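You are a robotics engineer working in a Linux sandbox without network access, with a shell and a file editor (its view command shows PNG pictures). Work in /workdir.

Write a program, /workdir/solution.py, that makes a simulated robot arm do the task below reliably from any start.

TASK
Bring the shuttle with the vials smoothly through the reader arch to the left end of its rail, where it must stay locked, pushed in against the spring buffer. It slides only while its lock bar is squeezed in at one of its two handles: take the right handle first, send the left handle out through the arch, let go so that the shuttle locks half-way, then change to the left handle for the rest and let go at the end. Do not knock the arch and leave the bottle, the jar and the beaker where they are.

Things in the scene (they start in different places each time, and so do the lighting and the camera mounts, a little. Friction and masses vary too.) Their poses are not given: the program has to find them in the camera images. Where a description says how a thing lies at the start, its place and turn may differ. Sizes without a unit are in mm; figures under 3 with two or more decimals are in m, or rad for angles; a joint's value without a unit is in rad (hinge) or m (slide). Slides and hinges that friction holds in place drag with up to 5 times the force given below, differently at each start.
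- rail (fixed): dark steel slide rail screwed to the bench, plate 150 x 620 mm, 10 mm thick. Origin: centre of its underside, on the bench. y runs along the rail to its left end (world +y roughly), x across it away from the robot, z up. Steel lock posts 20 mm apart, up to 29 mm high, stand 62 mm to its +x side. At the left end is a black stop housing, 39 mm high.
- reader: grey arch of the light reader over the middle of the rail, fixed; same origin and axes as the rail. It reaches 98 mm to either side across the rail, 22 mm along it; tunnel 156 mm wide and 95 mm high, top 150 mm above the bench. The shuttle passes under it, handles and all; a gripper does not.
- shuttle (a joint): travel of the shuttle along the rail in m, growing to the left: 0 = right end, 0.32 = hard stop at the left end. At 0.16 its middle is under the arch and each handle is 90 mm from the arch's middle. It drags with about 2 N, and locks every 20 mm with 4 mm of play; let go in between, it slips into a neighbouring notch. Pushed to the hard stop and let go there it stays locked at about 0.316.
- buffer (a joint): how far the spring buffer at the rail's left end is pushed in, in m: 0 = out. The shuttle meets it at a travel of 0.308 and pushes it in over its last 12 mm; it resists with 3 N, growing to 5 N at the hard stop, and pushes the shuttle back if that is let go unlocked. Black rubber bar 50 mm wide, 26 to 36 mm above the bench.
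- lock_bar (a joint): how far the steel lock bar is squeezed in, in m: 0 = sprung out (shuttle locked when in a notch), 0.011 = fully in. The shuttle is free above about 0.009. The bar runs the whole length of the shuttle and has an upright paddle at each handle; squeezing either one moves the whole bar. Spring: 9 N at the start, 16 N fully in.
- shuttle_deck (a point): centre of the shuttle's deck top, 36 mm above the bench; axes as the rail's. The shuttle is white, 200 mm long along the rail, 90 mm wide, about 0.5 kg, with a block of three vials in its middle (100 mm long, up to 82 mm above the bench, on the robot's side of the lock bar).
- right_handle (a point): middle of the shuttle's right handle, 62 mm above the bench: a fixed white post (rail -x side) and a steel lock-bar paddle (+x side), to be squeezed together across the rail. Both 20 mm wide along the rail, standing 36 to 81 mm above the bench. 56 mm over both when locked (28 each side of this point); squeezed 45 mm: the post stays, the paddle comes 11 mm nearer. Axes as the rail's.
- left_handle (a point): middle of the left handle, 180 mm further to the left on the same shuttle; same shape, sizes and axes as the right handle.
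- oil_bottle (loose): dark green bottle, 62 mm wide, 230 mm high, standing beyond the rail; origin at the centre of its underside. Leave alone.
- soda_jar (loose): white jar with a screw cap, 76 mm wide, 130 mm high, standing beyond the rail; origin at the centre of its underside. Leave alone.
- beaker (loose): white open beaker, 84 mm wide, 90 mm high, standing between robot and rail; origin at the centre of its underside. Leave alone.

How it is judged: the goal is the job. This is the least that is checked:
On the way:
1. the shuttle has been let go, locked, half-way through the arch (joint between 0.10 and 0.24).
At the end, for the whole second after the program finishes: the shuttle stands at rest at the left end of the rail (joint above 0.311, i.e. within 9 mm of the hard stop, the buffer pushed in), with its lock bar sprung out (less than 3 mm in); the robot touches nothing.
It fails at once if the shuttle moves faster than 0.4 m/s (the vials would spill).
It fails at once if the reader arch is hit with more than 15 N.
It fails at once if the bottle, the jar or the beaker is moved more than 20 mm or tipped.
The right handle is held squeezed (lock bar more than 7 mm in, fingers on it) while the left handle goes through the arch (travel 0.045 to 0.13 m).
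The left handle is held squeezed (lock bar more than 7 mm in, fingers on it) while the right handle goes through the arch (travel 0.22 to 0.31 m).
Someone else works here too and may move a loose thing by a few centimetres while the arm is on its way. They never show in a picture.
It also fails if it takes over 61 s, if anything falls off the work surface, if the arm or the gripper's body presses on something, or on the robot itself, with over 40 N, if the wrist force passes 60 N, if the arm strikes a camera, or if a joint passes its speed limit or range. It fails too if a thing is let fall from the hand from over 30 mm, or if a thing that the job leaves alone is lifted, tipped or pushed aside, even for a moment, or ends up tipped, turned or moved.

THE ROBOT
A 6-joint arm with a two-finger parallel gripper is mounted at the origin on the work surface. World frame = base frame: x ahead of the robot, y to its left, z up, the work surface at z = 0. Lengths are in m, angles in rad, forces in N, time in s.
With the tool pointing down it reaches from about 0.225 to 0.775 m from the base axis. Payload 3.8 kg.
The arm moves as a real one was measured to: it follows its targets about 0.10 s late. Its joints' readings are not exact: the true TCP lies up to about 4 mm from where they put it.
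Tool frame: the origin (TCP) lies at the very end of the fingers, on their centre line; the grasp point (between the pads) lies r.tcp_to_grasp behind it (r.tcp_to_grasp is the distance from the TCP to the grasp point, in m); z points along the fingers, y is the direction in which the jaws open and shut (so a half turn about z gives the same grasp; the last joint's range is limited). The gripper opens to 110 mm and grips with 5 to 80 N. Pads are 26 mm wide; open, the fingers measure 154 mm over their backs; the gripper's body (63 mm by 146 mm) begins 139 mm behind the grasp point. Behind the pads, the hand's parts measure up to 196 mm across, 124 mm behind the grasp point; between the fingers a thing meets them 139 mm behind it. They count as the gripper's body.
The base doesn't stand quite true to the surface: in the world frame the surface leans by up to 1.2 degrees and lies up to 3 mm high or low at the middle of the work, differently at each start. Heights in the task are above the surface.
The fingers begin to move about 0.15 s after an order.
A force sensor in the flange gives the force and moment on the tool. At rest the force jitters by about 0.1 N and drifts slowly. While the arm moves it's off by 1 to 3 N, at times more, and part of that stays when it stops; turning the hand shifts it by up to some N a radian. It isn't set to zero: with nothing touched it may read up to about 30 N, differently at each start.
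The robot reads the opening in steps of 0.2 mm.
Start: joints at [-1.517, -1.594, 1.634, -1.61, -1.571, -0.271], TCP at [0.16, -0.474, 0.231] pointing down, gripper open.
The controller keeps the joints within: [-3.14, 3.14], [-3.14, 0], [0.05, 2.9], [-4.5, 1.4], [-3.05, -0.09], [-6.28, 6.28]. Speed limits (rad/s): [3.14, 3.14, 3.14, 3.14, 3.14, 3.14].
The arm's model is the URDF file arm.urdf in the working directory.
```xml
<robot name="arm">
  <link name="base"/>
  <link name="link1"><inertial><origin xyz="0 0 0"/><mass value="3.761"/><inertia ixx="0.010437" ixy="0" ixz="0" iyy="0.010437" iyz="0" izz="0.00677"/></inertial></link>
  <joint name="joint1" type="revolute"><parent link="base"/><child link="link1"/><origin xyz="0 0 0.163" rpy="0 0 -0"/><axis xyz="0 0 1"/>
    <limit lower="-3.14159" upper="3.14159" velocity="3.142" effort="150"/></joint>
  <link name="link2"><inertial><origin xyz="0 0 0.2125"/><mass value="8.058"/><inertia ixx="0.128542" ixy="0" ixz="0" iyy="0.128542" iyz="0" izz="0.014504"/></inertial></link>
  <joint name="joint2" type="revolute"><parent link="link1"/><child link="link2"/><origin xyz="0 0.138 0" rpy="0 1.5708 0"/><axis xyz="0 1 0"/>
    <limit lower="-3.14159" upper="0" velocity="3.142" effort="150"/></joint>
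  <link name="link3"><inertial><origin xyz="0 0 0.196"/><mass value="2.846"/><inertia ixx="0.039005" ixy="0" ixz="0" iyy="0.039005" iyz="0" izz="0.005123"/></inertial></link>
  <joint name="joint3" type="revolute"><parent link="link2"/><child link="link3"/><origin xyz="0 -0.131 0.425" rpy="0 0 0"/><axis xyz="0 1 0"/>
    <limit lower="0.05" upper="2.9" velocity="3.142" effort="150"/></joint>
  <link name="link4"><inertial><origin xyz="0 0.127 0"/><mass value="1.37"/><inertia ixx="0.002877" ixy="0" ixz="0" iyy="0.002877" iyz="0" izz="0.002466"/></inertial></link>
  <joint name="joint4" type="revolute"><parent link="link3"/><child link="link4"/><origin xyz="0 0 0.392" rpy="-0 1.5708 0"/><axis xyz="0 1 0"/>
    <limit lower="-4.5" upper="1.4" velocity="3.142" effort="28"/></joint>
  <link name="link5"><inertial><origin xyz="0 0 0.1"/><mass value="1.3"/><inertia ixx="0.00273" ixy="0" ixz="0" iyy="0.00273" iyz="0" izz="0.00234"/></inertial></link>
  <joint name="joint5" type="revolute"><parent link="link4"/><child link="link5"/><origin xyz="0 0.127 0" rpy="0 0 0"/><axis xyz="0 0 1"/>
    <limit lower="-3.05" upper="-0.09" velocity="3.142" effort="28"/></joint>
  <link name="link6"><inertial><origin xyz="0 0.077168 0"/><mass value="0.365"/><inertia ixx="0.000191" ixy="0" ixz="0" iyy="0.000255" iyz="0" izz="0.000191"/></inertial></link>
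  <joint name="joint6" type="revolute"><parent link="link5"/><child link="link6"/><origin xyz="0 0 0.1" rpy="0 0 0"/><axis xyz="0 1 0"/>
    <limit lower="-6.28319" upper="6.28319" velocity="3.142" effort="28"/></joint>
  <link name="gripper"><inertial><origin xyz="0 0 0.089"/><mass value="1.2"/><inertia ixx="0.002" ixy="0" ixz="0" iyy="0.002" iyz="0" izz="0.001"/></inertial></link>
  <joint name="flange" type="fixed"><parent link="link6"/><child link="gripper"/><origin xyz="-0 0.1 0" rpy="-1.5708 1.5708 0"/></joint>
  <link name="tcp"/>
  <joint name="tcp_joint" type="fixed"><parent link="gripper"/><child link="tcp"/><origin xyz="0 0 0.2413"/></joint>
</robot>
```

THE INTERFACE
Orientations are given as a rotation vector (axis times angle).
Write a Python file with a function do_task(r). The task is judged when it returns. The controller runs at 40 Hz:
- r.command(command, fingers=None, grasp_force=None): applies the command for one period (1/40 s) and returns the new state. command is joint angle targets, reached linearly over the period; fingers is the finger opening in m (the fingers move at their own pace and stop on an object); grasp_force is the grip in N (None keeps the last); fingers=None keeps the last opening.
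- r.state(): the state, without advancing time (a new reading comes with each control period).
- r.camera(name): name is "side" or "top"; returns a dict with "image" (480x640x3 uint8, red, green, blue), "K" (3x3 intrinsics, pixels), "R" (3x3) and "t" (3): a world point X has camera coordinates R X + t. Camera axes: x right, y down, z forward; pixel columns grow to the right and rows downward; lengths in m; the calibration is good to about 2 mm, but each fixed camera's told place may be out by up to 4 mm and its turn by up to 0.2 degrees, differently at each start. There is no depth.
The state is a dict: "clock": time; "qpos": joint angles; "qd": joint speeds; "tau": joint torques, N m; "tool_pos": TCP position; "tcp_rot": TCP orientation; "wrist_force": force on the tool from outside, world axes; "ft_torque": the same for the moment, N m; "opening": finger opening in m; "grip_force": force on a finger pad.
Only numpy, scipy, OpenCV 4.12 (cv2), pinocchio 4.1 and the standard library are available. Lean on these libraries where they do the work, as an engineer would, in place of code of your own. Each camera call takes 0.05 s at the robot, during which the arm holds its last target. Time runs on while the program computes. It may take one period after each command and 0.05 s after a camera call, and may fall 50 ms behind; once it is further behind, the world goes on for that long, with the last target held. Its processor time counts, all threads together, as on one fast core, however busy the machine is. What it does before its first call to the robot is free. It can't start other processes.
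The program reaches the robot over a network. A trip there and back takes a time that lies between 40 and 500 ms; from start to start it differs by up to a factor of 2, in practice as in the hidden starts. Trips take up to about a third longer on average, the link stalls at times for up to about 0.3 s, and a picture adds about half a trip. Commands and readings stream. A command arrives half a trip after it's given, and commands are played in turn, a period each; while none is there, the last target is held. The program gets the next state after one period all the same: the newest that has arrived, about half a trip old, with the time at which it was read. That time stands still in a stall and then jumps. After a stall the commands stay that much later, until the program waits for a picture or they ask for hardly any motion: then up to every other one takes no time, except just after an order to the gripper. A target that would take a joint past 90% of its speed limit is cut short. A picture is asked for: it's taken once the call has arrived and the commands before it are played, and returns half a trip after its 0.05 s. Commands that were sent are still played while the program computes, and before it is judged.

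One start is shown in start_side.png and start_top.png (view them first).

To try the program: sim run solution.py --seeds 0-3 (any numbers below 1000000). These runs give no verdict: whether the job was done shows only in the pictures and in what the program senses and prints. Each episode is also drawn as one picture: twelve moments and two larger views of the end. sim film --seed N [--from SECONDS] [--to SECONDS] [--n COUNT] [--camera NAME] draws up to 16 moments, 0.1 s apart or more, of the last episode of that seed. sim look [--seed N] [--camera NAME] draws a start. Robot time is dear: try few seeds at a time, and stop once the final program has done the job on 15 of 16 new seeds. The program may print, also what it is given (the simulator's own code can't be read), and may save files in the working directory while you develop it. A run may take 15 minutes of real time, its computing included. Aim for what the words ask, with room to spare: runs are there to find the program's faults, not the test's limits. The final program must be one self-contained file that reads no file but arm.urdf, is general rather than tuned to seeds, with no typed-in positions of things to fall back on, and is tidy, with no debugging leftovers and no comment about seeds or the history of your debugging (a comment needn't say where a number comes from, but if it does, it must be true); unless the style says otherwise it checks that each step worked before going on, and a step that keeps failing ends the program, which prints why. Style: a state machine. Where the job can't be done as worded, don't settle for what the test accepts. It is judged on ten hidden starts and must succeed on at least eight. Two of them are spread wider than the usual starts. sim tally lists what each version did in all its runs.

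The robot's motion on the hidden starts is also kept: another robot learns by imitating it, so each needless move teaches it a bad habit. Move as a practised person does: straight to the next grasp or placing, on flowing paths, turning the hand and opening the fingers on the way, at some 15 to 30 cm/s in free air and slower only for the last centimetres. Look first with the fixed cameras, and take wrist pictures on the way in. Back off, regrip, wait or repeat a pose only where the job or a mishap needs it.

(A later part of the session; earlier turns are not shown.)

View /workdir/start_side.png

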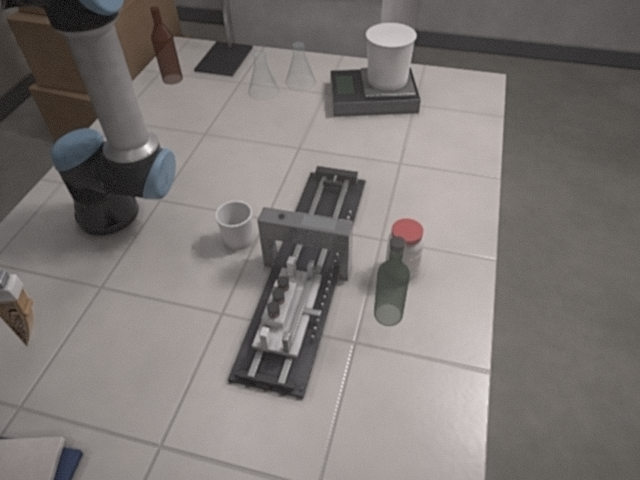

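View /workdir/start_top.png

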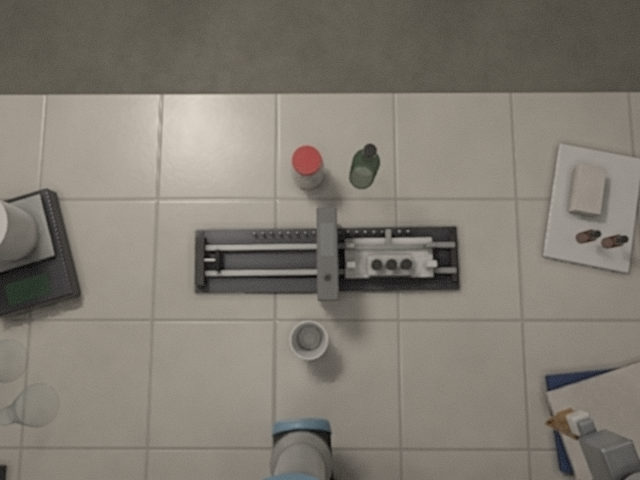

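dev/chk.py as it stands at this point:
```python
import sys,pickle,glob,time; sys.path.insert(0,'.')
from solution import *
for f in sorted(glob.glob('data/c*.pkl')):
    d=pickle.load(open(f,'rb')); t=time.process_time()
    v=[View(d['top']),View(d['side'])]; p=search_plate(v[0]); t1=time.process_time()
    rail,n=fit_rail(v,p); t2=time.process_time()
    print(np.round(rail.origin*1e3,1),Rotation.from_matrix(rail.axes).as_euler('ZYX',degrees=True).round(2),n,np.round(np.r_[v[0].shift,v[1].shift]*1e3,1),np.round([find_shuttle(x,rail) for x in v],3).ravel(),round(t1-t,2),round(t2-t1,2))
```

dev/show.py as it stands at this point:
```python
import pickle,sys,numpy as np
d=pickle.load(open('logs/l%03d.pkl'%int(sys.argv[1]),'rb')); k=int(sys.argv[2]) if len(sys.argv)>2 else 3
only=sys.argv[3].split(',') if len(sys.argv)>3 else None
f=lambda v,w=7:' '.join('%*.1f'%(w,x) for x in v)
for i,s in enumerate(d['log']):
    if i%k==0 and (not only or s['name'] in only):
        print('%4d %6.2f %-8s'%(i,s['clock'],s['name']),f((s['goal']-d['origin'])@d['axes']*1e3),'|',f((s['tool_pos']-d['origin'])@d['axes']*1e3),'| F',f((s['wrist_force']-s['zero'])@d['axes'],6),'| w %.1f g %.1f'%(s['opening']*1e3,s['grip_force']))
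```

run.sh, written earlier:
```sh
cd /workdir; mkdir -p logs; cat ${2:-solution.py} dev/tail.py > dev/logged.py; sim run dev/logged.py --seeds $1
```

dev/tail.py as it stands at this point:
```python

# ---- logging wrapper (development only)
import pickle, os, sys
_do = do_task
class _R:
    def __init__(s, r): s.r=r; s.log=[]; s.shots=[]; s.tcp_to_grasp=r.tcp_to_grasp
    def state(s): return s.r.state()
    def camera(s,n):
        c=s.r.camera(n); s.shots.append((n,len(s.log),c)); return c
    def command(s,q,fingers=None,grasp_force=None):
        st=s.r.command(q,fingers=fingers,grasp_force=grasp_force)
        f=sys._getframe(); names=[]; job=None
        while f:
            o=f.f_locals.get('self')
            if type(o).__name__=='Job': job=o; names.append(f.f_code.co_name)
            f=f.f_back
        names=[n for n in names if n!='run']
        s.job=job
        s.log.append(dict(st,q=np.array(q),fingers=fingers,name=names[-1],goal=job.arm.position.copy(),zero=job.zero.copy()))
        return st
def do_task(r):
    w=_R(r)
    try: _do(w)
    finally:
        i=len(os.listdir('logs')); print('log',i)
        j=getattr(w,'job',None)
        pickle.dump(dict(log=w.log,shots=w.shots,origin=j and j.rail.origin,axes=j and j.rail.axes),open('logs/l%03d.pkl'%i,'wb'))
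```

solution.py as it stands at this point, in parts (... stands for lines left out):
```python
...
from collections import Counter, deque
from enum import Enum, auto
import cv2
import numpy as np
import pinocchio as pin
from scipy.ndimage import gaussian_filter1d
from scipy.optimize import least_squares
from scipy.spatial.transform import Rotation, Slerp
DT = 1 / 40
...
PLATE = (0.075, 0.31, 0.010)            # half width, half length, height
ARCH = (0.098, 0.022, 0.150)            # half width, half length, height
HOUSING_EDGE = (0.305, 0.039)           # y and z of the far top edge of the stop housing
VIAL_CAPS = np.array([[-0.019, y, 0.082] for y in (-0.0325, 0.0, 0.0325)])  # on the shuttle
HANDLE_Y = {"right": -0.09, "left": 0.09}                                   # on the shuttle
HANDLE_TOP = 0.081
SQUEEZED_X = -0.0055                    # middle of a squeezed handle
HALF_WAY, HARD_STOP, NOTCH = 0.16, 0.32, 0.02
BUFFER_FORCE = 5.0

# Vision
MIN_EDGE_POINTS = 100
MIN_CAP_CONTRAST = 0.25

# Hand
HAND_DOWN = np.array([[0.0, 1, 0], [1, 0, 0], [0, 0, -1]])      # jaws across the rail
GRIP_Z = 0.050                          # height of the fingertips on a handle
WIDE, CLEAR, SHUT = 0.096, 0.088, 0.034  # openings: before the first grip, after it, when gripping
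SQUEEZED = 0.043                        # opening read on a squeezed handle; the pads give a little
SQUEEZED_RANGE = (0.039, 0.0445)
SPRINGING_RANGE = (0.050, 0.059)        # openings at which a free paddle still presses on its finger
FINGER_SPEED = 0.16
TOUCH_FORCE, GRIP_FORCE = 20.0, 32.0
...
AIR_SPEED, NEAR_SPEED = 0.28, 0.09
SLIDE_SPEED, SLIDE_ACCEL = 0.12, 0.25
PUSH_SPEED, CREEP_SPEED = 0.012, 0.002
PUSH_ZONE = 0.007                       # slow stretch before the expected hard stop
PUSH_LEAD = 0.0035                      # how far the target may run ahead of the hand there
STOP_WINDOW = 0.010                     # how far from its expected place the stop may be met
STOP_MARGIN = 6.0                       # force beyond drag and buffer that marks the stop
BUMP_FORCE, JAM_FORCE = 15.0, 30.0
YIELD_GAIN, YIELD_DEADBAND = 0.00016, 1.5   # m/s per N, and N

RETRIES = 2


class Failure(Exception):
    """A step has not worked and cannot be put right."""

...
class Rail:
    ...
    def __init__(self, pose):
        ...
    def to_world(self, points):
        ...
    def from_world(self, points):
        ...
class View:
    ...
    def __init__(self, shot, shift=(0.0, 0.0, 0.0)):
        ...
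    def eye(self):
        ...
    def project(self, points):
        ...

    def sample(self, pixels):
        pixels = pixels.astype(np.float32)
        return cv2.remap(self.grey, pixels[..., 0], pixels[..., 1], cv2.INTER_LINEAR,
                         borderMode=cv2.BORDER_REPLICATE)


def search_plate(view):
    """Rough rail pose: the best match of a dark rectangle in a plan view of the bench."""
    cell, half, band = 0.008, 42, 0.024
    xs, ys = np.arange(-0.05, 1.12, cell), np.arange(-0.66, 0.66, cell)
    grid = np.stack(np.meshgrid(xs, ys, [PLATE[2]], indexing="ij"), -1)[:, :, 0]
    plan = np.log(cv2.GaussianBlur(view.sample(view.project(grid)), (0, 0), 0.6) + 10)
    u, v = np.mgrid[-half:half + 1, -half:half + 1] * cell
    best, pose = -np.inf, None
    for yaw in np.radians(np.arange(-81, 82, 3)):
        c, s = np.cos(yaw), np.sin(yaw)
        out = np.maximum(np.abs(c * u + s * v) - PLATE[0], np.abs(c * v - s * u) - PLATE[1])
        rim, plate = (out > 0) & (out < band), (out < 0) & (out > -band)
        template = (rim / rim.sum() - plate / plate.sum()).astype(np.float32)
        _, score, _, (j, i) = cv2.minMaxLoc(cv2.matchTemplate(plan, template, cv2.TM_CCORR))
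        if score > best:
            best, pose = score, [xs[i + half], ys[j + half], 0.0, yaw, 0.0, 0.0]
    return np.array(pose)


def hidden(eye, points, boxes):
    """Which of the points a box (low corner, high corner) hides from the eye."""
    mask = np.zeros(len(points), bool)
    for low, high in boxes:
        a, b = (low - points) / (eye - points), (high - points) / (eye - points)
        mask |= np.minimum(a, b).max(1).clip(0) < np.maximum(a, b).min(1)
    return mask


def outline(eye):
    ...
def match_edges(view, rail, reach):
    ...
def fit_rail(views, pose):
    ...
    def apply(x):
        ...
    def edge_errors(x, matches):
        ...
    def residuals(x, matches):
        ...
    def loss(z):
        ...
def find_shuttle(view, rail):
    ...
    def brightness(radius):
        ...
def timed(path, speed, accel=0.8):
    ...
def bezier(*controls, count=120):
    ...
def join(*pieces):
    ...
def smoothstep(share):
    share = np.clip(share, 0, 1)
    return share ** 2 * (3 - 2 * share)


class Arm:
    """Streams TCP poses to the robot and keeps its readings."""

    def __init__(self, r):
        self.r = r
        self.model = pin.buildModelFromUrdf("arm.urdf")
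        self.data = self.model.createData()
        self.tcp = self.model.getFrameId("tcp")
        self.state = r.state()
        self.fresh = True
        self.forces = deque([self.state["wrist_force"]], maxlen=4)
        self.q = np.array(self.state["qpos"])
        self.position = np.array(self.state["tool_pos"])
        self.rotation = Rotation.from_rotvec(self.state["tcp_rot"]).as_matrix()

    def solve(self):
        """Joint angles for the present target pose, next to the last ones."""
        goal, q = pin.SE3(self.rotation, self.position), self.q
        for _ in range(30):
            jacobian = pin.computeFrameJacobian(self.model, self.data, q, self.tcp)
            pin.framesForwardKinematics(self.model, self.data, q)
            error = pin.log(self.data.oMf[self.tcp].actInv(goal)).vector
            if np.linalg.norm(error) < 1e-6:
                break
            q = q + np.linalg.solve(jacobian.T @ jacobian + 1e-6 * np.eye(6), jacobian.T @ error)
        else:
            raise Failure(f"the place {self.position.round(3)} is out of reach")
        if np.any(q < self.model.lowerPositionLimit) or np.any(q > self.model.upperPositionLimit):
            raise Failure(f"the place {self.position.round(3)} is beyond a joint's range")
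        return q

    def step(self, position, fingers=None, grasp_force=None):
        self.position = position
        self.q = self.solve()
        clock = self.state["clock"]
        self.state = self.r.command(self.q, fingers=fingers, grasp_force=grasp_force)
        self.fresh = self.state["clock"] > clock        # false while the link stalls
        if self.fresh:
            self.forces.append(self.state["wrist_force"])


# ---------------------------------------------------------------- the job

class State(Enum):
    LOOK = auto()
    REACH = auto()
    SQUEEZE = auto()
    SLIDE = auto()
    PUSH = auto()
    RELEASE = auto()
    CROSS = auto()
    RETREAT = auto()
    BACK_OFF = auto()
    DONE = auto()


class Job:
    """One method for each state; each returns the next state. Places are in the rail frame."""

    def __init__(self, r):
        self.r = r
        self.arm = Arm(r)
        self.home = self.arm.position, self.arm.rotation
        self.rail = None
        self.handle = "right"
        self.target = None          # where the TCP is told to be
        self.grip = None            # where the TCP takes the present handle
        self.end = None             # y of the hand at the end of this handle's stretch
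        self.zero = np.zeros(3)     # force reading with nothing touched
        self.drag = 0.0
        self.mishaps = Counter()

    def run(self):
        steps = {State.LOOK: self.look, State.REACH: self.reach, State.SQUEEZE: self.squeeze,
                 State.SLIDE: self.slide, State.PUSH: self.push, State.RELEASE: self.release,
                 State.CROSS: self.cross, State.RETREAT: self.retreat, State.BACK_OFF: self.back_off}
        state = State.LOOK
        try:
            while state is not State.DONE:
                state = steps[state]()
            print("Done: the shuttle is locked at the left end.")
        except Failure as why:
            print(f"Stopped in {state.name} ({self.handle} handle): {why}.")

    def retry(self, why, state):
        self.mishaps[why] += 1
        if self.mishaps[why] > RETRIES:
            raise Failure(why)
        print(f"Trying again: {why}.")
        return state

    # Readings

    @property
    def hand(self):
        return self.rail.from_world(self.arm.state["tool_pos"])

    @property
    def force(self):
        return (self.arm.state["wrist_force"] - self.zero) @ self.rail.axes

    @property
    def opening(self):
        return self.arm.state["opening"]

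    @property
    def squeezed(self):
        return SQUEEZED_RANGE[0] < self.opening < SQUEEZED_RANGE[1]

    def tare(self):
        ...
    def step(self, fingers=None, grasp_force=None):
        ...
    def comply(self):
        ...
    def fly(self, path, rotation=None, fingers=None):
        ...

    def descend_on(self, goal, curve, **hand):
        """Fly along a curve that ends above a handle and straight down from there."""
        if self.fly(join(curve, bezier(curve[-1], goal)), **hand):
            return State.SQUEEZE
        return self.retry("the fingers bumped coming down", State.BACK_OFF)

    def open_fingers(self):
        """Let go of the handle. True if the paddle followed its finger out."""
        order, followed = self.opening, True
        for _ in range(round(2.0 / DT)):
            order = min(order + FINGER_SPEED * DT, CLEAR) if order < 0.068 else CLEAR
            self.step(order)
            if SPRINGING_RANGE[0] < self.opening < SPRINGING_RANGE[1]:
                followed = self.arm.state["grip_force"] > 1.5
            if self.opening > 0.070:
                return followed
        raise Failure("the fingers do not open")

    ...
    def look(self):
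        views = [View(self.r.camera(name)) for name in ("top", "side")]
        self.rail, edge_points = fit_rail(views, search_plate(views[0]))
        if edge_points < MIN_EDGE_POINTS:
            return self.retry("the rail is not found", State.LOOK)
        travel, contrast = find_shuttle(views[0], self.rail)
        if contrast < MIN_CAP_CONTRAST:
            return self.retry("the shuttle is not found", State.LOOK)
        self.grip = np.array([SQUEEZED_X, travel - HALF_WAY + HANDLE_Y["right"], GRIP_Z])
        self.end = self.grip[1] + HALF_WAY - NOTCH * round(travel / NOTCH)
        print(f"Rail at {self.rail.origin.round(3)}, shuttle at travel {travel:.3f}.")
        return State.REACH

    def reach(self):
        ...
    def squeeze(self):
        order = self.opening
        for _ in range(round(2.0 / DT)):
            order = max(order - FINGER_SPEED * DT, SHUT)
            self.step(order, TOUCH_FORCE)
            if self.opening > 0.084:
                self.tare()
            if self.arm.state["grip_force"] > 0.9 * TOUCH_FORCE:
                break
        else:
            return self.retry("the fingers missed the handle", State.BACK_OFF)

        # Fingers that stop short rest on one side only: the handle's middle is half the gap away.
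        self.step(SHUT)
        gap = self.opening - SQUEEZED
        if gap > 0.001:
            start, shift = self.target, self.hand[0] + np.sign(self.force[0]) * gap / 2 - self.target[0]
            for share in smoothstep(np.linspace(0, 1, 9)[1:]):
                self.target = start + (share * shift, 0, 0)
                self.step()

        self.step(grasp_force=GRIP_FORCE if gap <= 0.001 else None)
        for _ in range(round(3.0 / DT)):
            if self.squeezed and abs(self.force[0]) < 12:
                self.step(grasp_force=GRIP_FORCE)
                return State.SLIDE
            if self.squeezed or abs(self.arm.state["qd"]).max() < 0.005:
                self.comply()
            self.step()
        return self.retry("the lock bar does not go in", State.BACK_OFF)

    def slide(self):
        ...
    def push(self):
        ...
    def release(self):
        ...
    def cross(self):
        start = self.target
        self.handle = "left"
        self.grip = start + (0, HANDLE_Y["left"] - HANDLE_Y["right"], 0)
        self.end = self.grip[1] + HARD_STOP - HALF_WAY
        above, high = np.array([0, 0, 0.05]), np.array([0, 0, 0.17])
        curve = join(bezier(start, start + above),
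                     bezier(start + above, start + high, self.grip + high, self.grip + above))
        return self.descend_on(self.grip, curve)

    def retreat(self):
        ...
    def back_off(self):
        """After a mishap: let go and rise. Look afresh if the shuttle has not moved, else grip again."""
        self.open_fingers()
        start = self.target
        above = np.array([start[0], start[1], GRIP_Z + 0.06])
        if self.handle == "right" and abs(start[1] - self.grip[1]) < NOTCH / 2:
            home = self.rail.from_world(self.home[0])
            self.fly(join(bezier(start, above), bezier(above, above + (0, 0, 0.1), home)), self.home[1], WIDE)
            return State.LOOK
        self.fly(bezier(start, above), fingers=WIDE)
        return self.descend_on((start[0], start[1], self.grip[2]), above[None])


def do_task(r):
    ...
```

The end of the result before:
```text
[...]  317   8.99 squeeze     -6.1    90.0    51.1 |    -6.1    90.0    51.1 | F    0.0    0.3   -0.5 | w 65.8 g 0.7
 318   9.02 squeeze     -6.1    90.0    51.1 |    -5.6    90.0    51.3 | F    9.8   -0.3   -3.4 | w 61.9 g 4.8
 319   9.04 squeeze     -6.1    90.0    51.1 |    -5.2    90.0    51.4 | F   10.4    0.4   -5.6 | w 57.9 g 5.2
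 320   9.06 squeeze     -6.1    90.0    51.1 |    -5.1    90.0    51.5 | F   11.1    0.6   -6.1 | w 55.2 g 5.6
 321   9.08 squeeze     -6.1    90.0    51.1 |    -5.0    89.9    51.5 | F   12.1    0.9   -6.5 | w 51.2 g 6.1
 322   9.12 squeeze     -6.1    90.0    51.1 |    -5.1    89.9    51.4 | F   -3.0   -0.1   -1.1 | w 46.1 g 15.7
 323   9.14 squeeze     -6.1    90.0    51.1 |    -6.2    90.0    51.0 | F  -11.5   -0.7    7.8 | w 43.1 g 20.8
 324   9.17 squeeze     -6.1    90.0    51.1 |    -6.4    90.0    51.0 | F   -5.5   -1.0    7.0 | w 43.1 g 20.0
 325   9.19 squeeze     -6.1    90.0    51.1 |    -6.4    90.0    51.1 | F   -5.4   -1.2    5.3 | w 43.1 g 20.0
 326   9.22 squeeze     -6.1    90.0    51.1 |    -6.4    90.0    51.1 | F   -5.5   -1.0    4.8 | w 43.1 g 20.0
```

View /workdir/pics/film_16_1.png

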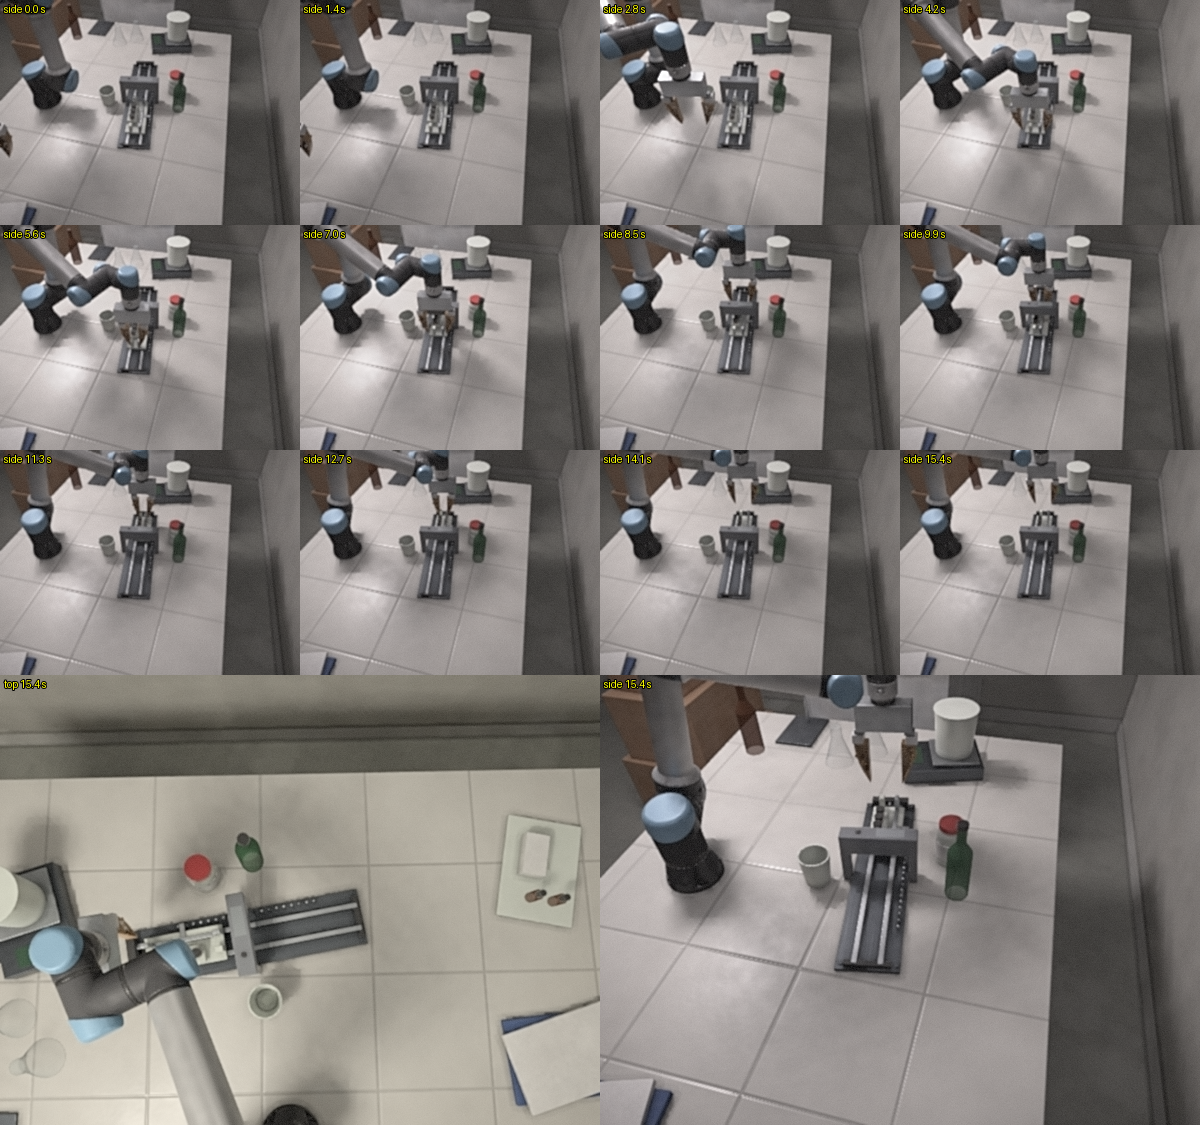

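```bash
cd /workdir; python3 - <<'E'
s=open('solution.py').read()
def rep(a,b):
    global s
    assert s.count(a)==1,a
    s=s.replace(a,b)
a=s.index('def search_plate'); b=s.index('def hidden')
s=s[:a]+'''def match_plate(view, centre, spread, yaws, cell):
    """Best match of a dark rectangle in a plan view of the bench, within `spread` of `centre`: x, y, yaw."""
    half, band = round(0.34 / cell), 0.024
    cells = half + round(spread / cell)
    steps = np.arange(-cells, cells + 1) * cell
    grid = np.stack(np.meshgrid(centre[0] + steps, centre[1] + steps, [PLATE[2]], indexing="ij"), -1)
    plan = np.log(view.sample(view.project(grid[:, :, 0])) + 10)
    u, v = np.mgrid[-half:half + 1, -half:half + 1] * cell
    matches = []
    for yaw in yaws:
        c, s = np.cos(yaw), np.sin(yaw)
        out = np.maximum(np.abs(c * u + s * v) - PLATE[0], np.abs(c * v - s * u) - PLATE[1])
        rim, plate = (out > 0) & (out < band), (out < 0) & (out > -band)
        template = (rim / rim.sum() - plate / plate.sum()).astype(np.float32)
        _, score, _, (j, i) = cv2.minMaxLoc(cv2.matchTemplate(plan, template, cv2.TM_CCORR))
        matches.append((score, *grid[i + half, j + half, 0, :2], yaw))
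    return max(matches)[1:]


def search_plate(view):
    """Rough rail pose: a coarse search of the space ahead of the robot, then a finer one around the find."""
    x, y, yaw = match_plate(view, (0.55, 0.0), 0.36, np.radians(np.arange(-80, 81, 4)), 0.012)
    x, y, yaw = match_plate(view, (x, y), 0.03, yaw + np.radians(np.arange(-3, 4)), 0.005)
    return np.array([x, y, 0.0, yaw, 0.0, 0.0])


'''+s[b:]
rep("HALF_WAY, HARD_STOP, NOTCH = 0.16, 0.32, 0.02\n","""HALF_WAY, HARD_STOP = 0.16, 0.32         # travels
HANDOVER = 0.159                        # travel within the play of the half-way notch
NUDGE = 0.004                           # further travel if the bar does not drop in there
""".replace("0.32         #","0.32        #"))
rep('''        self.grip = np.array([SQUEEZED_X, travel - HALF_WAY + HANDLE_Y["right"], GRIP_Z])
        self.end = self.grip[1] + HALF_WAY - NOTCH * round(travel / NOTCH)
''','''        self.grip = np.array([SQUEEZED_X, self.handle_y(travel), GRIP_Z])
        self.end = self.handle_y(HANDOVER)
''')
rep("        self.end = self.grip[1] + HARD_STOP - HALF_WAY\n","        self.end = self.handle_y(HARD_STOP)\n")
rep("NOTCH / 4","NUDGE")
rep("< NOTCH / 2","< 0.01")
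rep("    # Readings\n","""    def handle_y(self, travel):
        return travel - HALF_WAY + HANDLE_Y[self.handle]

    # Readings
""")
a=s.index("            if self.opening > 0.084:"); b=s.index('        return self.retry("the lock bar does not go in"')
s=s[:a]+'''            if self.opening > 0.08 and self.pad_force < 0.5:
                self.tare()
            if self.pad_force > 0.9 * TOUCH_FORCE:
                break
        else:
            return self.retry("the fingers missed the handle", State.BACK_OFF)
        self.step(SHUT)
        self.centre()
        self.step(grasp_force=GRIP_FORCE)
        for _ in range(round(3.0 / DT)):
            if self.squeezed and abs(self.force[0]) < SIDE_FORCE:
                return State.SLIDE
            self.comply()
            self.step()
'''+s[b:]
rep("    def open_fingers(self):",'''    def centre(self):
        """Fingers that stop short press on one side only: the handle's middle is half the gap away."""
        gap = self.opening - SQUEEZED
        if gap < 0.001 or abs(self.force[0]) < 5:
            return
        start = self.target
        shift = self.hand[0] + np.sign(self.force[0]) * gap / 2 - start[0]
        for elapsed in np.arange(DT, 0.6, DT):
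            self.target = start + (shift * smoothstep(elapsed / 0.2), 0, 0)
            self.step()
            if elapsed >= 0.2 and self.squeezed:
                return

    def open_fingers(self):''')
rep('''followed = self.arm.state["grip_force"] > 1.5''','followed = self.pad_force > 1.5')
rep('''    @property
    def squeezed''','''    @property
    def pad_force(self):
        return self.arm.state["grip_force"]

    @property
    def squeezed''')
rep("BUMP_FORCE, JAM_FORCE = 15.0, 30.0\n","BUMP_FORCE, JAM_FORCE = 15.0, 30.0\nSIDE_FORCE = 12.0                       # most force across the rail with which a slide starts\n")
open('solution.py','w').write(s)
t=open('dev/tail.py').read()
t=t.replace("i=len(os.listdir('logs')); print('log',i)","i=int(abs(w.shots[0][2]['t'][0])*1e7)%900+100; print('log',i)")
open('dev/tail.py','w').write(t)
E
python3 dev/chk.py
cat > dev/inj.sh <<'E'
# usage: inj.sh seeds dx dy dz tilt_deg yaw_deg [first-look-only]
cd /workdir; cat solution.py > dev/inj.py; cat >> dev/inj.py <<F

_look=Job.look; _n=[0]
def look(self):
    st=_look(self); _n[0]+=1
    if _n[0]==1 or not ${7:-0}:
        self.rail.origin=self.rail.to_world(np.array([$2,$3,$4])*1e-3)
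        self.rail.axes=self.rail.axes@Rotation.from_euler('xz',[$5,$6],degrees=True).as_matrix()
    return st
Job.look=look
F
bash dev/run.sh $1 dev/inj.py
E
bash dev/inj.sh 5 7 5 4 1 0.5; bash dev/inj.sh 6 -6 -5 -3 -1 -0.5
```

```text
[ 5.449e+02 -1.219e+02  4.000e-01] [-42.4    0.21   0.23] 192 [-2.7 -0.1  0.5  2.7  0.1 -0.9] [0.04  0.526 0.005 0.054] 0.09 0.07
[492.9 110.4  -1.7] [ 9.62  0.92 -0.08] 190 [ 1.4 -3.  -0.1 -1.4  3.   1.8] [0.016 0.51  0.005 0.339] 0.07 0.06
[451.9   1.5  -0.5] [23.87 -0.33  0.69] 177 [ 0.1 -1.   2.6 -0.1  1.  -2.1] [0.019 0.626 0.    0.349] 0.07 0.06
[461.3 -27.5  -2.1] [12.07 -0.4   0.47] 214 [-0.4  1.8 -0.6  0.4 -1.8  2.8] [0.017 0.636 0.007 0.357] 0.07 0.06
[537.4 -40.6  -3.8] [-11.62  -0.91   0.09] 181 [ 0.3  1.8 -0.2 -0.3 -1.8  4. ] [ 0.     0.618 -0.002  0.079] 0.07 0.06
[ 4.452e+02  7.800e+01 -3.000e-01] [41.78  0.27  0.26] 169 [-0.6  1.1  1.   0.6 -1.1 -0.7] [0.04  0.615 0.035 0.308] 0.07 0.07
[651.1 101.7  -1.5] [-13.22   0.15  -0.14] 194 [ 0.7  3.7 -0.4 -0.7 -3.7  1.9] [0.019 0.512 0.017 0.135] 0.07 0.07
[633.8  99.    0.9] [-12.45  -0.55   0.88] 190 [-1.1  2.  -0.5  1.1 -2.  -0.4] [0.037 0.575 0.036 0.074] 0.07 0.06
[595.1  96.   -3. ] [-15.54   0.29  -0.08] 201 [-1.4  0.6 -1.1  1.4 -0.6  4.1] [0.02  0.543 0.018 0.162] 0.07 0.06
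[600.  -31.7  -1.5] [20.97  0.48 -0.29] 191 [-4.4 -0.2  2.8  4.4  0.2 -1.3] [0.038 0.473 0.016 0.213] 0.07 0.07
[621.8 -22.8   0.9] [-10.64   0.45   0.23] 159 [-1.7  2.5  1.9  1.7 -2.5 -2.9] [ 0.039  0.581  0.038 -0.004] 0.07 0.07
[604.6  66.   -3.2] [-6.2  -0.33 -0.26] 200 [ 1.7  1.   2.7 -1.7 -1.   0.5] [0.041 0.561 0.036 0.179] 0.07 0.06
seed 5: ran (14.49 s)
  peaks (forces smoothed over 0.04 s; joint_speed as a share of its limit): {'wrist_N': 22.8, 'joint_speed': 0.23}
  printed:
    Rail at [ 0.452  0.001 -0.001], shuttle at travel 0.019.
    Let go of the right handle; the lock bar has sprung out.
    Hard stop felt -0.9 mm from its expected place, with 16 N against a drag of 4 N.
    Let go of the left handle; the lock bar has sprung out.
    Done: the shuttle is locked at the left end.
    log 530
seed 5 drawn, picture: /workdir/pics/film_17_5.png
1 run
seed 6: ran (15.96 s)
  peaks (forces smoothed over 0.04 s; joint_speed as a share of its limit): {'wrist_N': 44.02, 'joint_speed': 0.32}
  printed:
    Rail at [ 0.651  0.102 -0.001], shuttle at travel 0.019.
    Let go of the right handle; the lock bar has sprung out.
    Hard stop felt +1.1 mm from its expected place, with 20 N against a drag of 8 N.
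    Let go of the left handle; the lock bar has sprung out.
    Done: the shuttle is locked at the left end.
    log 729
seed 6 drawn, picture: /workdir/pics/film_18_6.png
1 run
```

```bash
cd /workdir; python3 dev/show.py 729 2 squeeze,slide | cut -c1-120 | head -120; echo; python3 dev/show.py 530 2 squeeze | head -30
```

```text
 124   3.38 squeeze     -5.5  -231.0    50.0 |    -5.5  -231.0    66.7 | F   -0.4   -1.2    0.7 | w 95.9 g 0.0
 126   3.42 squeeze     -5.5  -231.0    50.0 |    -5.5  -231.0    63.0 | F   -0.0    0.2   -0.4 | w 95.9 g 0.0
 128   3.48 squeeze     -5.5  -231.0    50.0 |    -5.5  -231.0    57.9 | F    0.3   -0.0   -0.2 | w 95.9 g 0.0
 130   3.54 squeeze     -5.5  -231.0    50.0 |    -5.6  -231.0    53.8 | F   -0.2   -0.7   -1.0 | w 95.9 g 0.0
 132   3.58 squeeze     -5.5  -231.0    50.0 |    -5.6  -231.0    51.9 | F   -0.6    0.1    0.5 | w 95.9 g 0.0
 134   3.63 squeeze     -5.5  -231.0    50.0 |    -5.7  -231.0    50.6 | F   -0.1    0.0    0.3 | w 95.9 g 0.0
 136   3.68 squeeze     -5.5  -231.0    50.0 |    -5.6  -231.0    50.1 | F   -0.4    0.1    0.2 | w 95.9 g 0.0
 138   3.73 squeeze     -5.5  -231.0    50.0 |    -5.6  -231.0    50.0 | F    0.3    0.3    0.5 | w 95.9 g 0.0
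 140   3.78 squeeze     -5.5  -231.0    50.0 |    -5.5  -231.0    50.0 | F   -0.1   -0.0   -0.0 | w 94.4 g 0.0
 142   3.84 squeeze     -5.5  -231.0    50.0 |    -5.5  -231.0    50.0 | F    0.1   -0.3   -0.0 | w 87.3 g 0.0
 144   3.89 squeeze     -5.5  -231.0    50.0 |    -4.9  -231.0    50.2 | F   10.8    0.9   -3.7 | w 80.0 g 4.9
 146   3.93 squeeze     -5.5  -231.0    50.0 |    -4.5  -231.0    50.3 | F   11.7    0.7   -5.3 | w 73.9 g 5.6
 148   3.98 squeeze     -5.5  -231.0    50.0 |    -4.3  -231.1    50.4 | F   13.3    0.6   -6.1 | w 66.0 g 6.7
 150   4.04 squeeze     -5.5  -231.0    50.0 |    -4.0  -231.1    50.5 | F   22.4   -0.4   -8.9 | w 56.5 g 12.4
 152   4.09 squeeze     -5.5  -231.0    50.0 |    -2.2  -231.1    51.1 | F   41.1    0.4  -19.8 | w 51.0 g 20.0
 154   4.13 squeeze     -4.4  -231.0    50.0 |    -1.8  -231.1    51.0 | F   40.6    0.4  -18.5 | w 50.6 g 20.0
 156   4.18 squeeze     -1.8  -231.0    50.0 |    -1.8  -231.1    51.0 | F   40.5    0.5  -18.0 | w 50.4 g 20.0
 158   4.24 squeeze      0.7  -231.0    50.0 |    -1.7  -231.1    51.0 | F   40.8    0.7  -18.0 | w 50.2 g 20.0
 160   4.29 squeeze      1.9  -231.0    50.0 |    -1.7  -231.1    51.0 | F   40.7    0.4  -17.9 | w 50.2 g 20.0
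 162   4.33 squeeze      1.9  -231.0    50.0 |    -1.7  -231.1    51.0 | F   40.7    0.3  -17.7 | w 50.2 g 20.0
 164   4.38 squeeze      1.9  -231.0    50.0 |    -1.7  -231.1    51.0 | F   40.3    0.4  -17.8 | w 50.2 g 20.0
 166   4.44 squeeze      1.9  -231.0    50.0 |    -1.0  -231.1    51.0 | F   39.3    0.6  -17.9 | w 48.9 g 19.9
 168   4.48 squeeze      1.9  -231.0    50.0 |     0.4  -231.1    51.0 | F   40.0    0.4  -18.8 | w 46.1 g 20.0
 170   4.53 squeeze      1.9  -231.0    50.0 |     2.3  -231.1    50.9 | F   27.8   -0.1  -13.2 | w 43.1 g 20.1
 172   4.59 squeeze      2.0  -231.0    49.9 |     2.9  -231.1    50.6 | F   14.4   -0.2   -1.5 | w 43.1 g 20.1
 174   4.64 squeeze      2.1  -231.0    49.9 |     3.0  -231.1    50.6 | F   11.3    0.1   -0.1 | w 43.1 g 20.1
 176   4.68 slide        2.2  -230.5    49.9 |     3.1  -231.2    50.6 | F   10.1   -0.7    0.1 | w 43.1 g 20.1
 178   4.74 slide        2.3  -229.4    49.9 |     3.0  -231.2    50.6 | F    9.7   -0.6    0.2 | w 42.6 g 32.0
 180   4.79 slide        2.3  -227.7    49.9 |     3.1  -231.2    50.6 | F    8.9   -0.7    1.0 | w 42.6 g 32.0
 182   4.83 slide        2.4  -225.4    49.9 |     3.1  -231.2    50.6 | F    7.9   -0.5    1.1 | w 42.6 g 32.0
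 184   4.89 slide        2.5  -222.4    49.9 |     3.1  -231.1    50.6 | F    7.1   -1.8    2.0 | w 42.6 g 32.0
 186   4.94 slide        2.5  -218.8    49.9 |     3.2  -230.9    50.6 | F    6.2   -6.2    2.3 | w 42.6 g 32.1
 188   4.97 slide        2.5  -214.6    49.9 |     3.2  -230.7    50.6 | F    5.5   -8.6    2.2 | w 42.6 g 32.1
 190   5.03 slide        2.6  -209.7    50.0 |     3.2  -229.2    50.6 | F    4.8   -7.6    3.8 | w 42.6 g 32.1
 192   5.08 slide        2.6  -204.3    50.0 |     3.2  -227.1    50.6 | F    4.3   -8.3    3.9 | w 42.6 g 32.1
 194   5.14 slide        2.6  -198.3    50.0 |     3.2  -223.9    50.6 | F    2.7   -8.4    5.0 | w 42.6 g 32.1
 196   5.19 slide        2.6  -192.3    50.0 |     3.2  -220.4    50.7 | F    1.8   -8.4    6.7 | w 42.6 g 32.1
 198   5.24 slide        2.6  -186.3    50.1 |     3.2  -216.3    50.7 | F    0.8   -9.2    8.1 | w 42.6 g 32.1
 200   5.28 slide        2.6  -180.3    50.1 |     3.2  -212.4    50.8 | F   -0.5   -8.2    8.9 | w 42.6 g 32.1
 202   5.33 slide        2.6  -174.3    50.2 |     3.2  -207.2    50.8 | F   -1.9   -7.9   10.1 | w 42.6 g 32.1
 204   5.38 slide        2.6  -168.3    50.3 |     3.1  -201.5    50.9 | F   -2.0   -8.1   11.7 | w 42.6 g 32.2
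 206   5.44 slide        2.6  -162.3    50.3 |     3.1  -194.6    51.0 | F   -3.2   -7.5   13.6 | w 42.6 g 32.2
 208   5.49 slide        2.6  -156.3    50.4 |     3.0  -188.6    51.1 | F   -4.0   -8.9   15.5 | w 42.6 g 32.2
 210   5.53 slide        2.6  -150.3    50.6 |     3.0  -183.6    51.1 | F   -5.5   -8.2   15.8 | w 42.6 g 32.2
 212   5.59 slide        2.5  -144.3    50.7 |     2.9  -176.5    51.2 | F   -5.8   -8.0   16.8 | w 42.6 g 32.2
 214   5.64 slide        2.5  -138.3    50.8 |     2.9  -170.5    51.3 | F   -6.7   -7.6   16.6 | w 42.6 g 32.2
 216   5.68 slide        2.5  -132.3    50.9 |     2.9  -165.5    51.4 | F   -7.6   -8.5   17.9 | w 42.6 g 32.2
 218   5.74 slide        2.4  -126.3    51.1 |     2.8  -158.5    51.5 | F   -8.9   -8.0   18.5 | w 42.6 g 32.2
 220   5.79 slide        2.4  -120.3    51.2 |     2.8  -152.5    51.7 | F   -9.0   -9.3   18.2 | w 42.6 g 32.2
 222   5.84 slide        2.3  -114.4    51.3 |     2.7  -146.5    51.8 | F   -8.5   -8.3   18.0 | w 42.6 g 32.2
 224   5.89 slide        2.2  -109.2    51.5 |     2.7  -140.4    51.9 | F   -7.7   -8.9   18.2 | w 42.6 g 32.2
 226   5.94 slide        2.2  -104.6    51.6 |     2.6  -134.4    52.0 | F   -9.3   -7.6   18.5 | w 42.6 g 32.2
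 228   5.99 slide        2.1  -100.6    51.7 |     2.5  -128.4    52.1 | F   -9.0   -7.5   18.2 | w 42.6 g 32.2
 230   6.04 slide        2.1   -97.3    51.9 |     2.5  -122.4    52.3 | F   -8.4   -8.0   17.9 | w 42.6 g 32.2
 232   6.08 slide        2.0   -94.7    52.0 |     2.4  -117.6    52.4 | F   -8.7   -8.5   19.8 | w 42.6 g 32.2
 234   6.14 slide        1.9   -92.7    52.1 |     2.3  -111.3    52.5 | F   -7.8   -7.1   17.4 | w 42.6 g 32.2
 236   6.19 slide        1.9   -91.4    52.3 |     2.3  -106.6    52.6 | F   -8.7   -7.7   16.3 | w 42.6 g 32.2
 238   6.24 slide        1.8   -91.0    52.4 |     2.2  -102.5    52.7 | F   -7.4   -6.4   16.9 | w 42.6 g 32.2
 346   8.94 squeeze      1.8    89.0    52.4 |     1.8    89.0    57.2 | F    0.1    0.4   -1.3 | w 88.1 g 0.0
 348   8.99 squeeze      1.8    89.0    52.4 |     1.7    88.9    54.5 | F    0.3    0.5    0.0 | w 88.1 g 0.0
 350   9.04 squeeze      1.8    89.0    52.4 |     1.7    88.9    53.0 | F    0.1   -0.2    0.1 | w 88.1 g 0.0
 352   9.08 squeeze      1.8    89.0    52.4 |     1.7    88.9    52.5 | F    0.1   -0.4    0.4 | w 88.1 g 0.0
 354   9.14 squeeze      1.8    89.0    52.4 |     1.8    89.0    52.4 | F   -0.2   -0.4    0.5 | w 88.1 g 0.0
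 356   9.19 squeeze      1.8    89.0    52.4 |     1.8    89.0    52.4 | F   -0.3   -0.2   -0.2 | w 85.5 g 0.0
 358   9.24 squeeze      1.8    89.0    52.4 |     1.8    89.0    52.4 | F   -0.1    0.0   -0.2 | w 79.4 g 0.0
 360   9.28 squeeze      1.8    89.0    52.4 |     1.8    89.0    52.4 | F   -0.2   -0.3   -0.2 | w 73.5 g 0.0
 362   9.33 squeeze      1.8    89.0    52.4 |     1.8    89.0    52.4 | F    0.0   -0.2   -0.1 | w 65.8 g 0.0
 364   9.39 squeeze      1.8    89.0    52.4 |     2.7    88.9    52.6 | F   11.5    0.3   -4.7 | w 56.5 g 5.2
 366   9.43 squeeze      1.8    89.0    52.4 |     3.0    88.9    52.7 | F   11.2    0.5   -3.4 | w 50.0 g 8.2
 368   9.48 squeeze      1.8    89.0    52.4 |     1.3    89.0    52.3 | F  -11.2   -1.9    8.7 | w 44.3 g 20.2
 370   9.54 squeeze      1.7    89.0    52.4 |     1.0    89.0    52.4 | F   -9.2   -2.2    6.0 | w 43.9 g 20.0
 372   9.59 squeeze      1.3    89.0    52.4 |     1.0    89.0    52.4 | F   -9.0   -2.2    6.2 | w 43.7 g 20.0
 374   9.64 squeeze      0.9    89.0    52.4 |     1.0    89.0    52.4 | F   -9.0   -2.4    6.0 | w 43.7 g 20.0
 376   9.69 squeeze      0.7    89.0    52.4 |     0.9    89.0    52.4 | F   -8.9   -2.2    6.0 | w 43.7 g 20.0
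 378   9.74 slide        0.7    89.2    52.4 |     0.7    89.1    52.4 | F   -7.8   -2.0    5.8 | w 43.5 g 20.0
 380   9.78 slide        0.6    89.9    52.4 |     0.6    89.1    52.4 | F   -5.8   -1.6    4.3 | w 43.3 g 20.0
 382   9.81 slide        0.6    91.3    52.4 |     0.6    89.1    52.5 | F   -4.6   -1.2    4.0 | w 43.3 g 20.0
 384   9.89 slide        0.6    93.4    52.4 |     0.4    89.1    52.5 | F   -3.6   -1.2    2.8 | w 42.7 g 32.0
 386   9.93 slide        0.6    96.0    52.5 |     0.4    89.2    52.5 | F   -3.6   -3.1    3.0 | w 42.7 g 32.0
 388   9.98 slide        0.5    99.3    52.5 |     0.4    89.4    52.4 | F   -4.1   -8.0    3.6 | w 42.7 g 32.0
 390  10.04 slide        0.5   103.2    52.5 |     0.3    90.5    52.4 | F   -5.0   -7.1    4.6 | w 42.7 g 32.0
 392  10.08 slide        0.5   107.7    52.5 |     0.3    92.0    52.5 | F   -5.6   -7.7    6.0 | w 42.7 g 32.0
 394  10.14 slide        0.5   112.9    52.6 |     0.3    94.9    52.5 | F   -5.3   -8.4    6.2 | w 42.7 g 32.0
 396  10.19 slide        0.4   118.7    52.6 |     0.3    98.1    52.6 | F   -6.0   -8.5    6.1 | w 42.7 g 32.0
 398  10.24 slide        0.4   124.7    52.6 |     0.3   101.9    52.6 | F   -6.1   -9.0    7.2 | w 42.7 g 32.1
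 400  10.28 slide        0.4   130.7    52.7 |     0.3   105.6    52.7 | F   -7.0   -8.9    7.4 | w 42.7 g 32.1
 402  10.33 slide        0.3   136.7    52.7 |     0.2   110.5    52.8 | F   -7.2   -9.1    7.5 | w 42.7 g 32.1
 404  10.38 slide        0.3   142.7    52.8 |     0.2   116.1    52.9 | F   -8.2   -9.3    7.7 | w 42.7 g 32.1
 406  10.44 slide        0.2   148.7    52.8 |     0.1   122.9    53.0 | F   -8.0   -8.3    8.2 | w 42.7 g 32.1
 408  10.48 slide        0.1   154.7    52.9 |     0.1   127.9    53.0 | F   -8.1   -7.3   10.0 | w 42.7 g 32.1
 410  10.48 slide        0.1   160.7    52.9 |     0.1   127.9    53.0 | F   -8.1   -7.3   10.0 | w 42.7 g 32.1
 412  10.48 slide        0.1   166.7    52.9 |     0.1   127.9    53.0 | F   -8.1   -7.3   10.0 | w 42.7 g 32.1
 414  10.64 slide        0.1   172.7    52.9 |    -0.1   146.9    53.4 | F   -8.5   -9.2   11.0 | w 42.7 g 32.1
 416  10.69 slide        0.0   178.7    53.0 |    -0.1   151.9    53.5 | F   -9.1   -9.4   11.6 | w 42.7 g 32.1
 418  10.73 slide       -0.0   184.7    53.1 |    -0.1   155.9    53.5 | F   -9.3   -8.9   11.5 | w 42.7 g 32.1
 420  10.79 slide       -0.1   190.7    53.2 |    -0.2   162.3    53.6 | F   -9.8   -9.1   12.9 | w 42.7 g 32.1
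 422  10.84 slide       -0.1   196.7    53.3 |    -0.2   168.2    53.7 | F   -9.7   -8.4   13.1 | w 42.7 g 32.1
 424  10.89 slide       -0.2   202.7    53.4 |    -0.3   174.2    53.8 | F  -10.3   -9.1   13.5 | w 42.7 g 32.1
 426  10.93 slide       -0.3   208.7    53.5 |    -0.3   179.2    53.9 | F  -11.2   -9.0   13.4 | w 42.7 g 32.1
 428  10.98 slide       -0.4   214.7    53.6 |    -0.4   185.2    54.0 | F  -10.7   -8.7   13.3 | w 42.7 g 32.1
 430  11.04 slide       -0.4   220.5    53.7 |    -0.5   192.2    54.1 | F  -10.5   -8.5   14.8 | w 42.7 g 32.1
 432  11.09 slide       -0.5   225.7    53.8 |    -0.5   198.2    54.3 | F  -10.7   -8.4   14.0 | w 42.7 g 32.1
 434  11.13 slide       -0.6   230.2    53.9 |    -0.6   203.2    54.3 | F   -9.7   -8.9   14.1 | w 42.7 g 32.1
 436  11.19 slide       -0.6   234.1    54.0 |    -0.6   210.2    54.5 | F   -8.5   -8.7   13.4 | w 42.7 g 32.1
 438  11.23 slide       -0.7   237.3    54.1 |    -0.7   215.2    54.6 | F   -9.5   -8.3   14.0 | w 42.7 g 32.1
 440  11.29 slide       -0.8   239.9    54.2 |    -0.7   221.6    54.7 | F   -9.5   -8.7   14.1 | w 42.7 g 32.1
 442  11.33 slide       -0.8   241.8    54.3 |    -0.8   225.8    54.9 | F   -8.9   -7.7   13.9 | w 42.7 g 32.1
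 444  11.38 slide       -0.9   243.0    54.3 |    -0.8   230.2    55.0 | F   -9.1   -7.3   13.4 | w 42.7 g 32.1

 112   3.21 squeeze     -5.5  -231.0    50.0 |    -5.5  -231.0    58.4 | F   -0.2   -0.8    0.5 | w 95.9 g 0.0
 114   3.25 squeeze     -5.5  -231.0    50.0 |    -5.5  -230.9    55.2 | F   -0.6    1.3   -0.3 | w 95.9 g 0.0
 116   3.31 squeeze     -5.5  -231.0    50.0 |    -5.6  -230.9    52.1 | F   -0.2    0.2   -0.1 | w 95.9 g 0.0
 118   3.35 squeeze     -5.5  -231.0    50.0 |    -5.6  -230.9    50.8 | F    0.4   -0.0   -0.4 | w 95.9 g 0.0
 120   3.41 squeeze     -5.5  -231.0    50.0 |    -5.6  -230.9    50.1 | F   -0.4   -0.0   -0.4 | w 95.9 g 0.0
 122   3.46 squeeze     -5.5  -231.0    50.0 |    -5.5  -230.9    50.0 | F   -0.1   -0.2   -0.1 | w 95.9 g 0.0
 124   3.51 squeeze     -5.5  -231.0    50.0 |    -5.5  -231.0    50.0 | F    0.3   -0.1   -0.0 | w 92.6 g 0.0
 126   3.55 squeeze     -5.5  -231.0    50.0 |    -5.5  -231.0    50.0 | F   -0.0   -0.4   -0.1 | w 87.3 g 0.0
 128   3.61 squeeze     -5.5  -231.0    50.0 |    -5.5  -231.0    50.0 | F   -0.1    0.0    0.1 | w 78.6 g 0.0
 130   3.65 squeeze     -5.5  -231.0    50.0 |    -5.5  -231.0    50.0 | F    0.0    0.1   -0.1 | w 72.3 g 0.0
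 132   3.68 squeeze     -5.5  -231.0    50.0 |    -5.5  -231.0    50.0 | F   -0.1   -0.0    0.2 | w 67.0 g 0.0
 134   3.68 squeeze     -5.5  -231.0    50.0 |    -5.5  -231.0    50.0 | F   -0.1   -0.0    0.2 | w 67.0 g 0.0
 136   3.80 squeeze     -5.5  -231.0    50.0 |    -7.0  -231.1    49.8 | F  -18.3    2.0    8.5 | w 50.6 g 20.1
 138   3.86 squeeze     -6.3  -231.0    50.0 |    -7.4  -231.1    49.8 | F  -16.8    2.4    7.0 | w 50.0 g 20.0
 140   3.91 squeeze     -8.2  -231.0    50.0 |    -7.4  -231.1    49.8 | F  -16.7    2.8    7.0 | w 50.0 g 20.0
 142   3.95 squeeze    -10.0  -231.0    50.0 |    -7.4  -231.1    49.8 | F  -16.9    2.9    6.9 | w 50.0 g 20.0
 144   4.00 squeeze    -10.9  -231.0    50.0 |    -7.5  -231.2    49.8 | F  -15.9    2.6    6.6 | w 49.8 g 20.0
 146   4.06 squeeze    -10.9  -231.0    50.0 |    -8.1  -231.2    49.8 | F  -14.3    2.1    6.7 | w 48.9 g 20.0
 148   4.10 squeeze    -10.9  -231.0    50.0 |    -9.0  -231.2    49.8 | F  -12.7    2.1    6.1 | w 47.3 g 20.0
 150   4.14 squeeze    -10.9  -231.0    50.0 |   -10.1  -231.1    49.9 | F  -11.1    1.5    4.2 | w 45.1 g 20.0
 152   4.21 squeeze    -10.9  -231.0    50.0 |   -11.3  -231.1    49.9 | F   -6.7    0.9    3.2 | w 43.1 g 20.0
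 324   8.50 squeeze    -11.1    89.0    48.7 |   -11.1    89.0    55.6 | F   -0.4    0.0    0.3 | w 88.1 g 0.0
 326   8.56 squeeze    -11.1    89.0    48.7 |   -11.2    89.1    51.8 | F    0.9    0.3   -0.7 | w 88.1 g 0.0
 328   8.61 squeeze    -11.1    89.0    48.7 |   -11.2    89.1    50.0 | F   -0.4   -0.2    0.6 | w 88.1 g 0.0
 330   8.65 squeeze    -11.1    89.0    48.7 |   -11.2    89.1    49.2 | F   -0.2   -0.3    0.6 | w 88.1 g 0.0
 332   8.71 squeeze    -11.1    89.0    48.7 |   -11.2    89.0    48.8 | F    0.0   -0.3    0.5 | w 88.1 g 0.0
 334   8.75 squeeze    -11.1    89.0    48.7 |   -11.2    89.0    48.7 | F   -0.0   -0.2    0.1 | w 87.5 g 0.0
 336   8.81 squeeze    -11.1    89.0    48.7 |   -11.1    89.0    48.7 | F   -0.2    0.2    0.2 | w 81.6 g 0.0
 338   8.85 squeeze    -11.1    89.0    48.7 |   -11.1    89.0    48.7 | F   -0.3   -0.3    0.3 | w 75.8 g 0.0
 340   8.91 squeeze    -11.1    89.0    48.7 |   -11.1    89.0    48.7 | F   -0.6   -0.3   -0.6 | w 67.0 g 1.1
```

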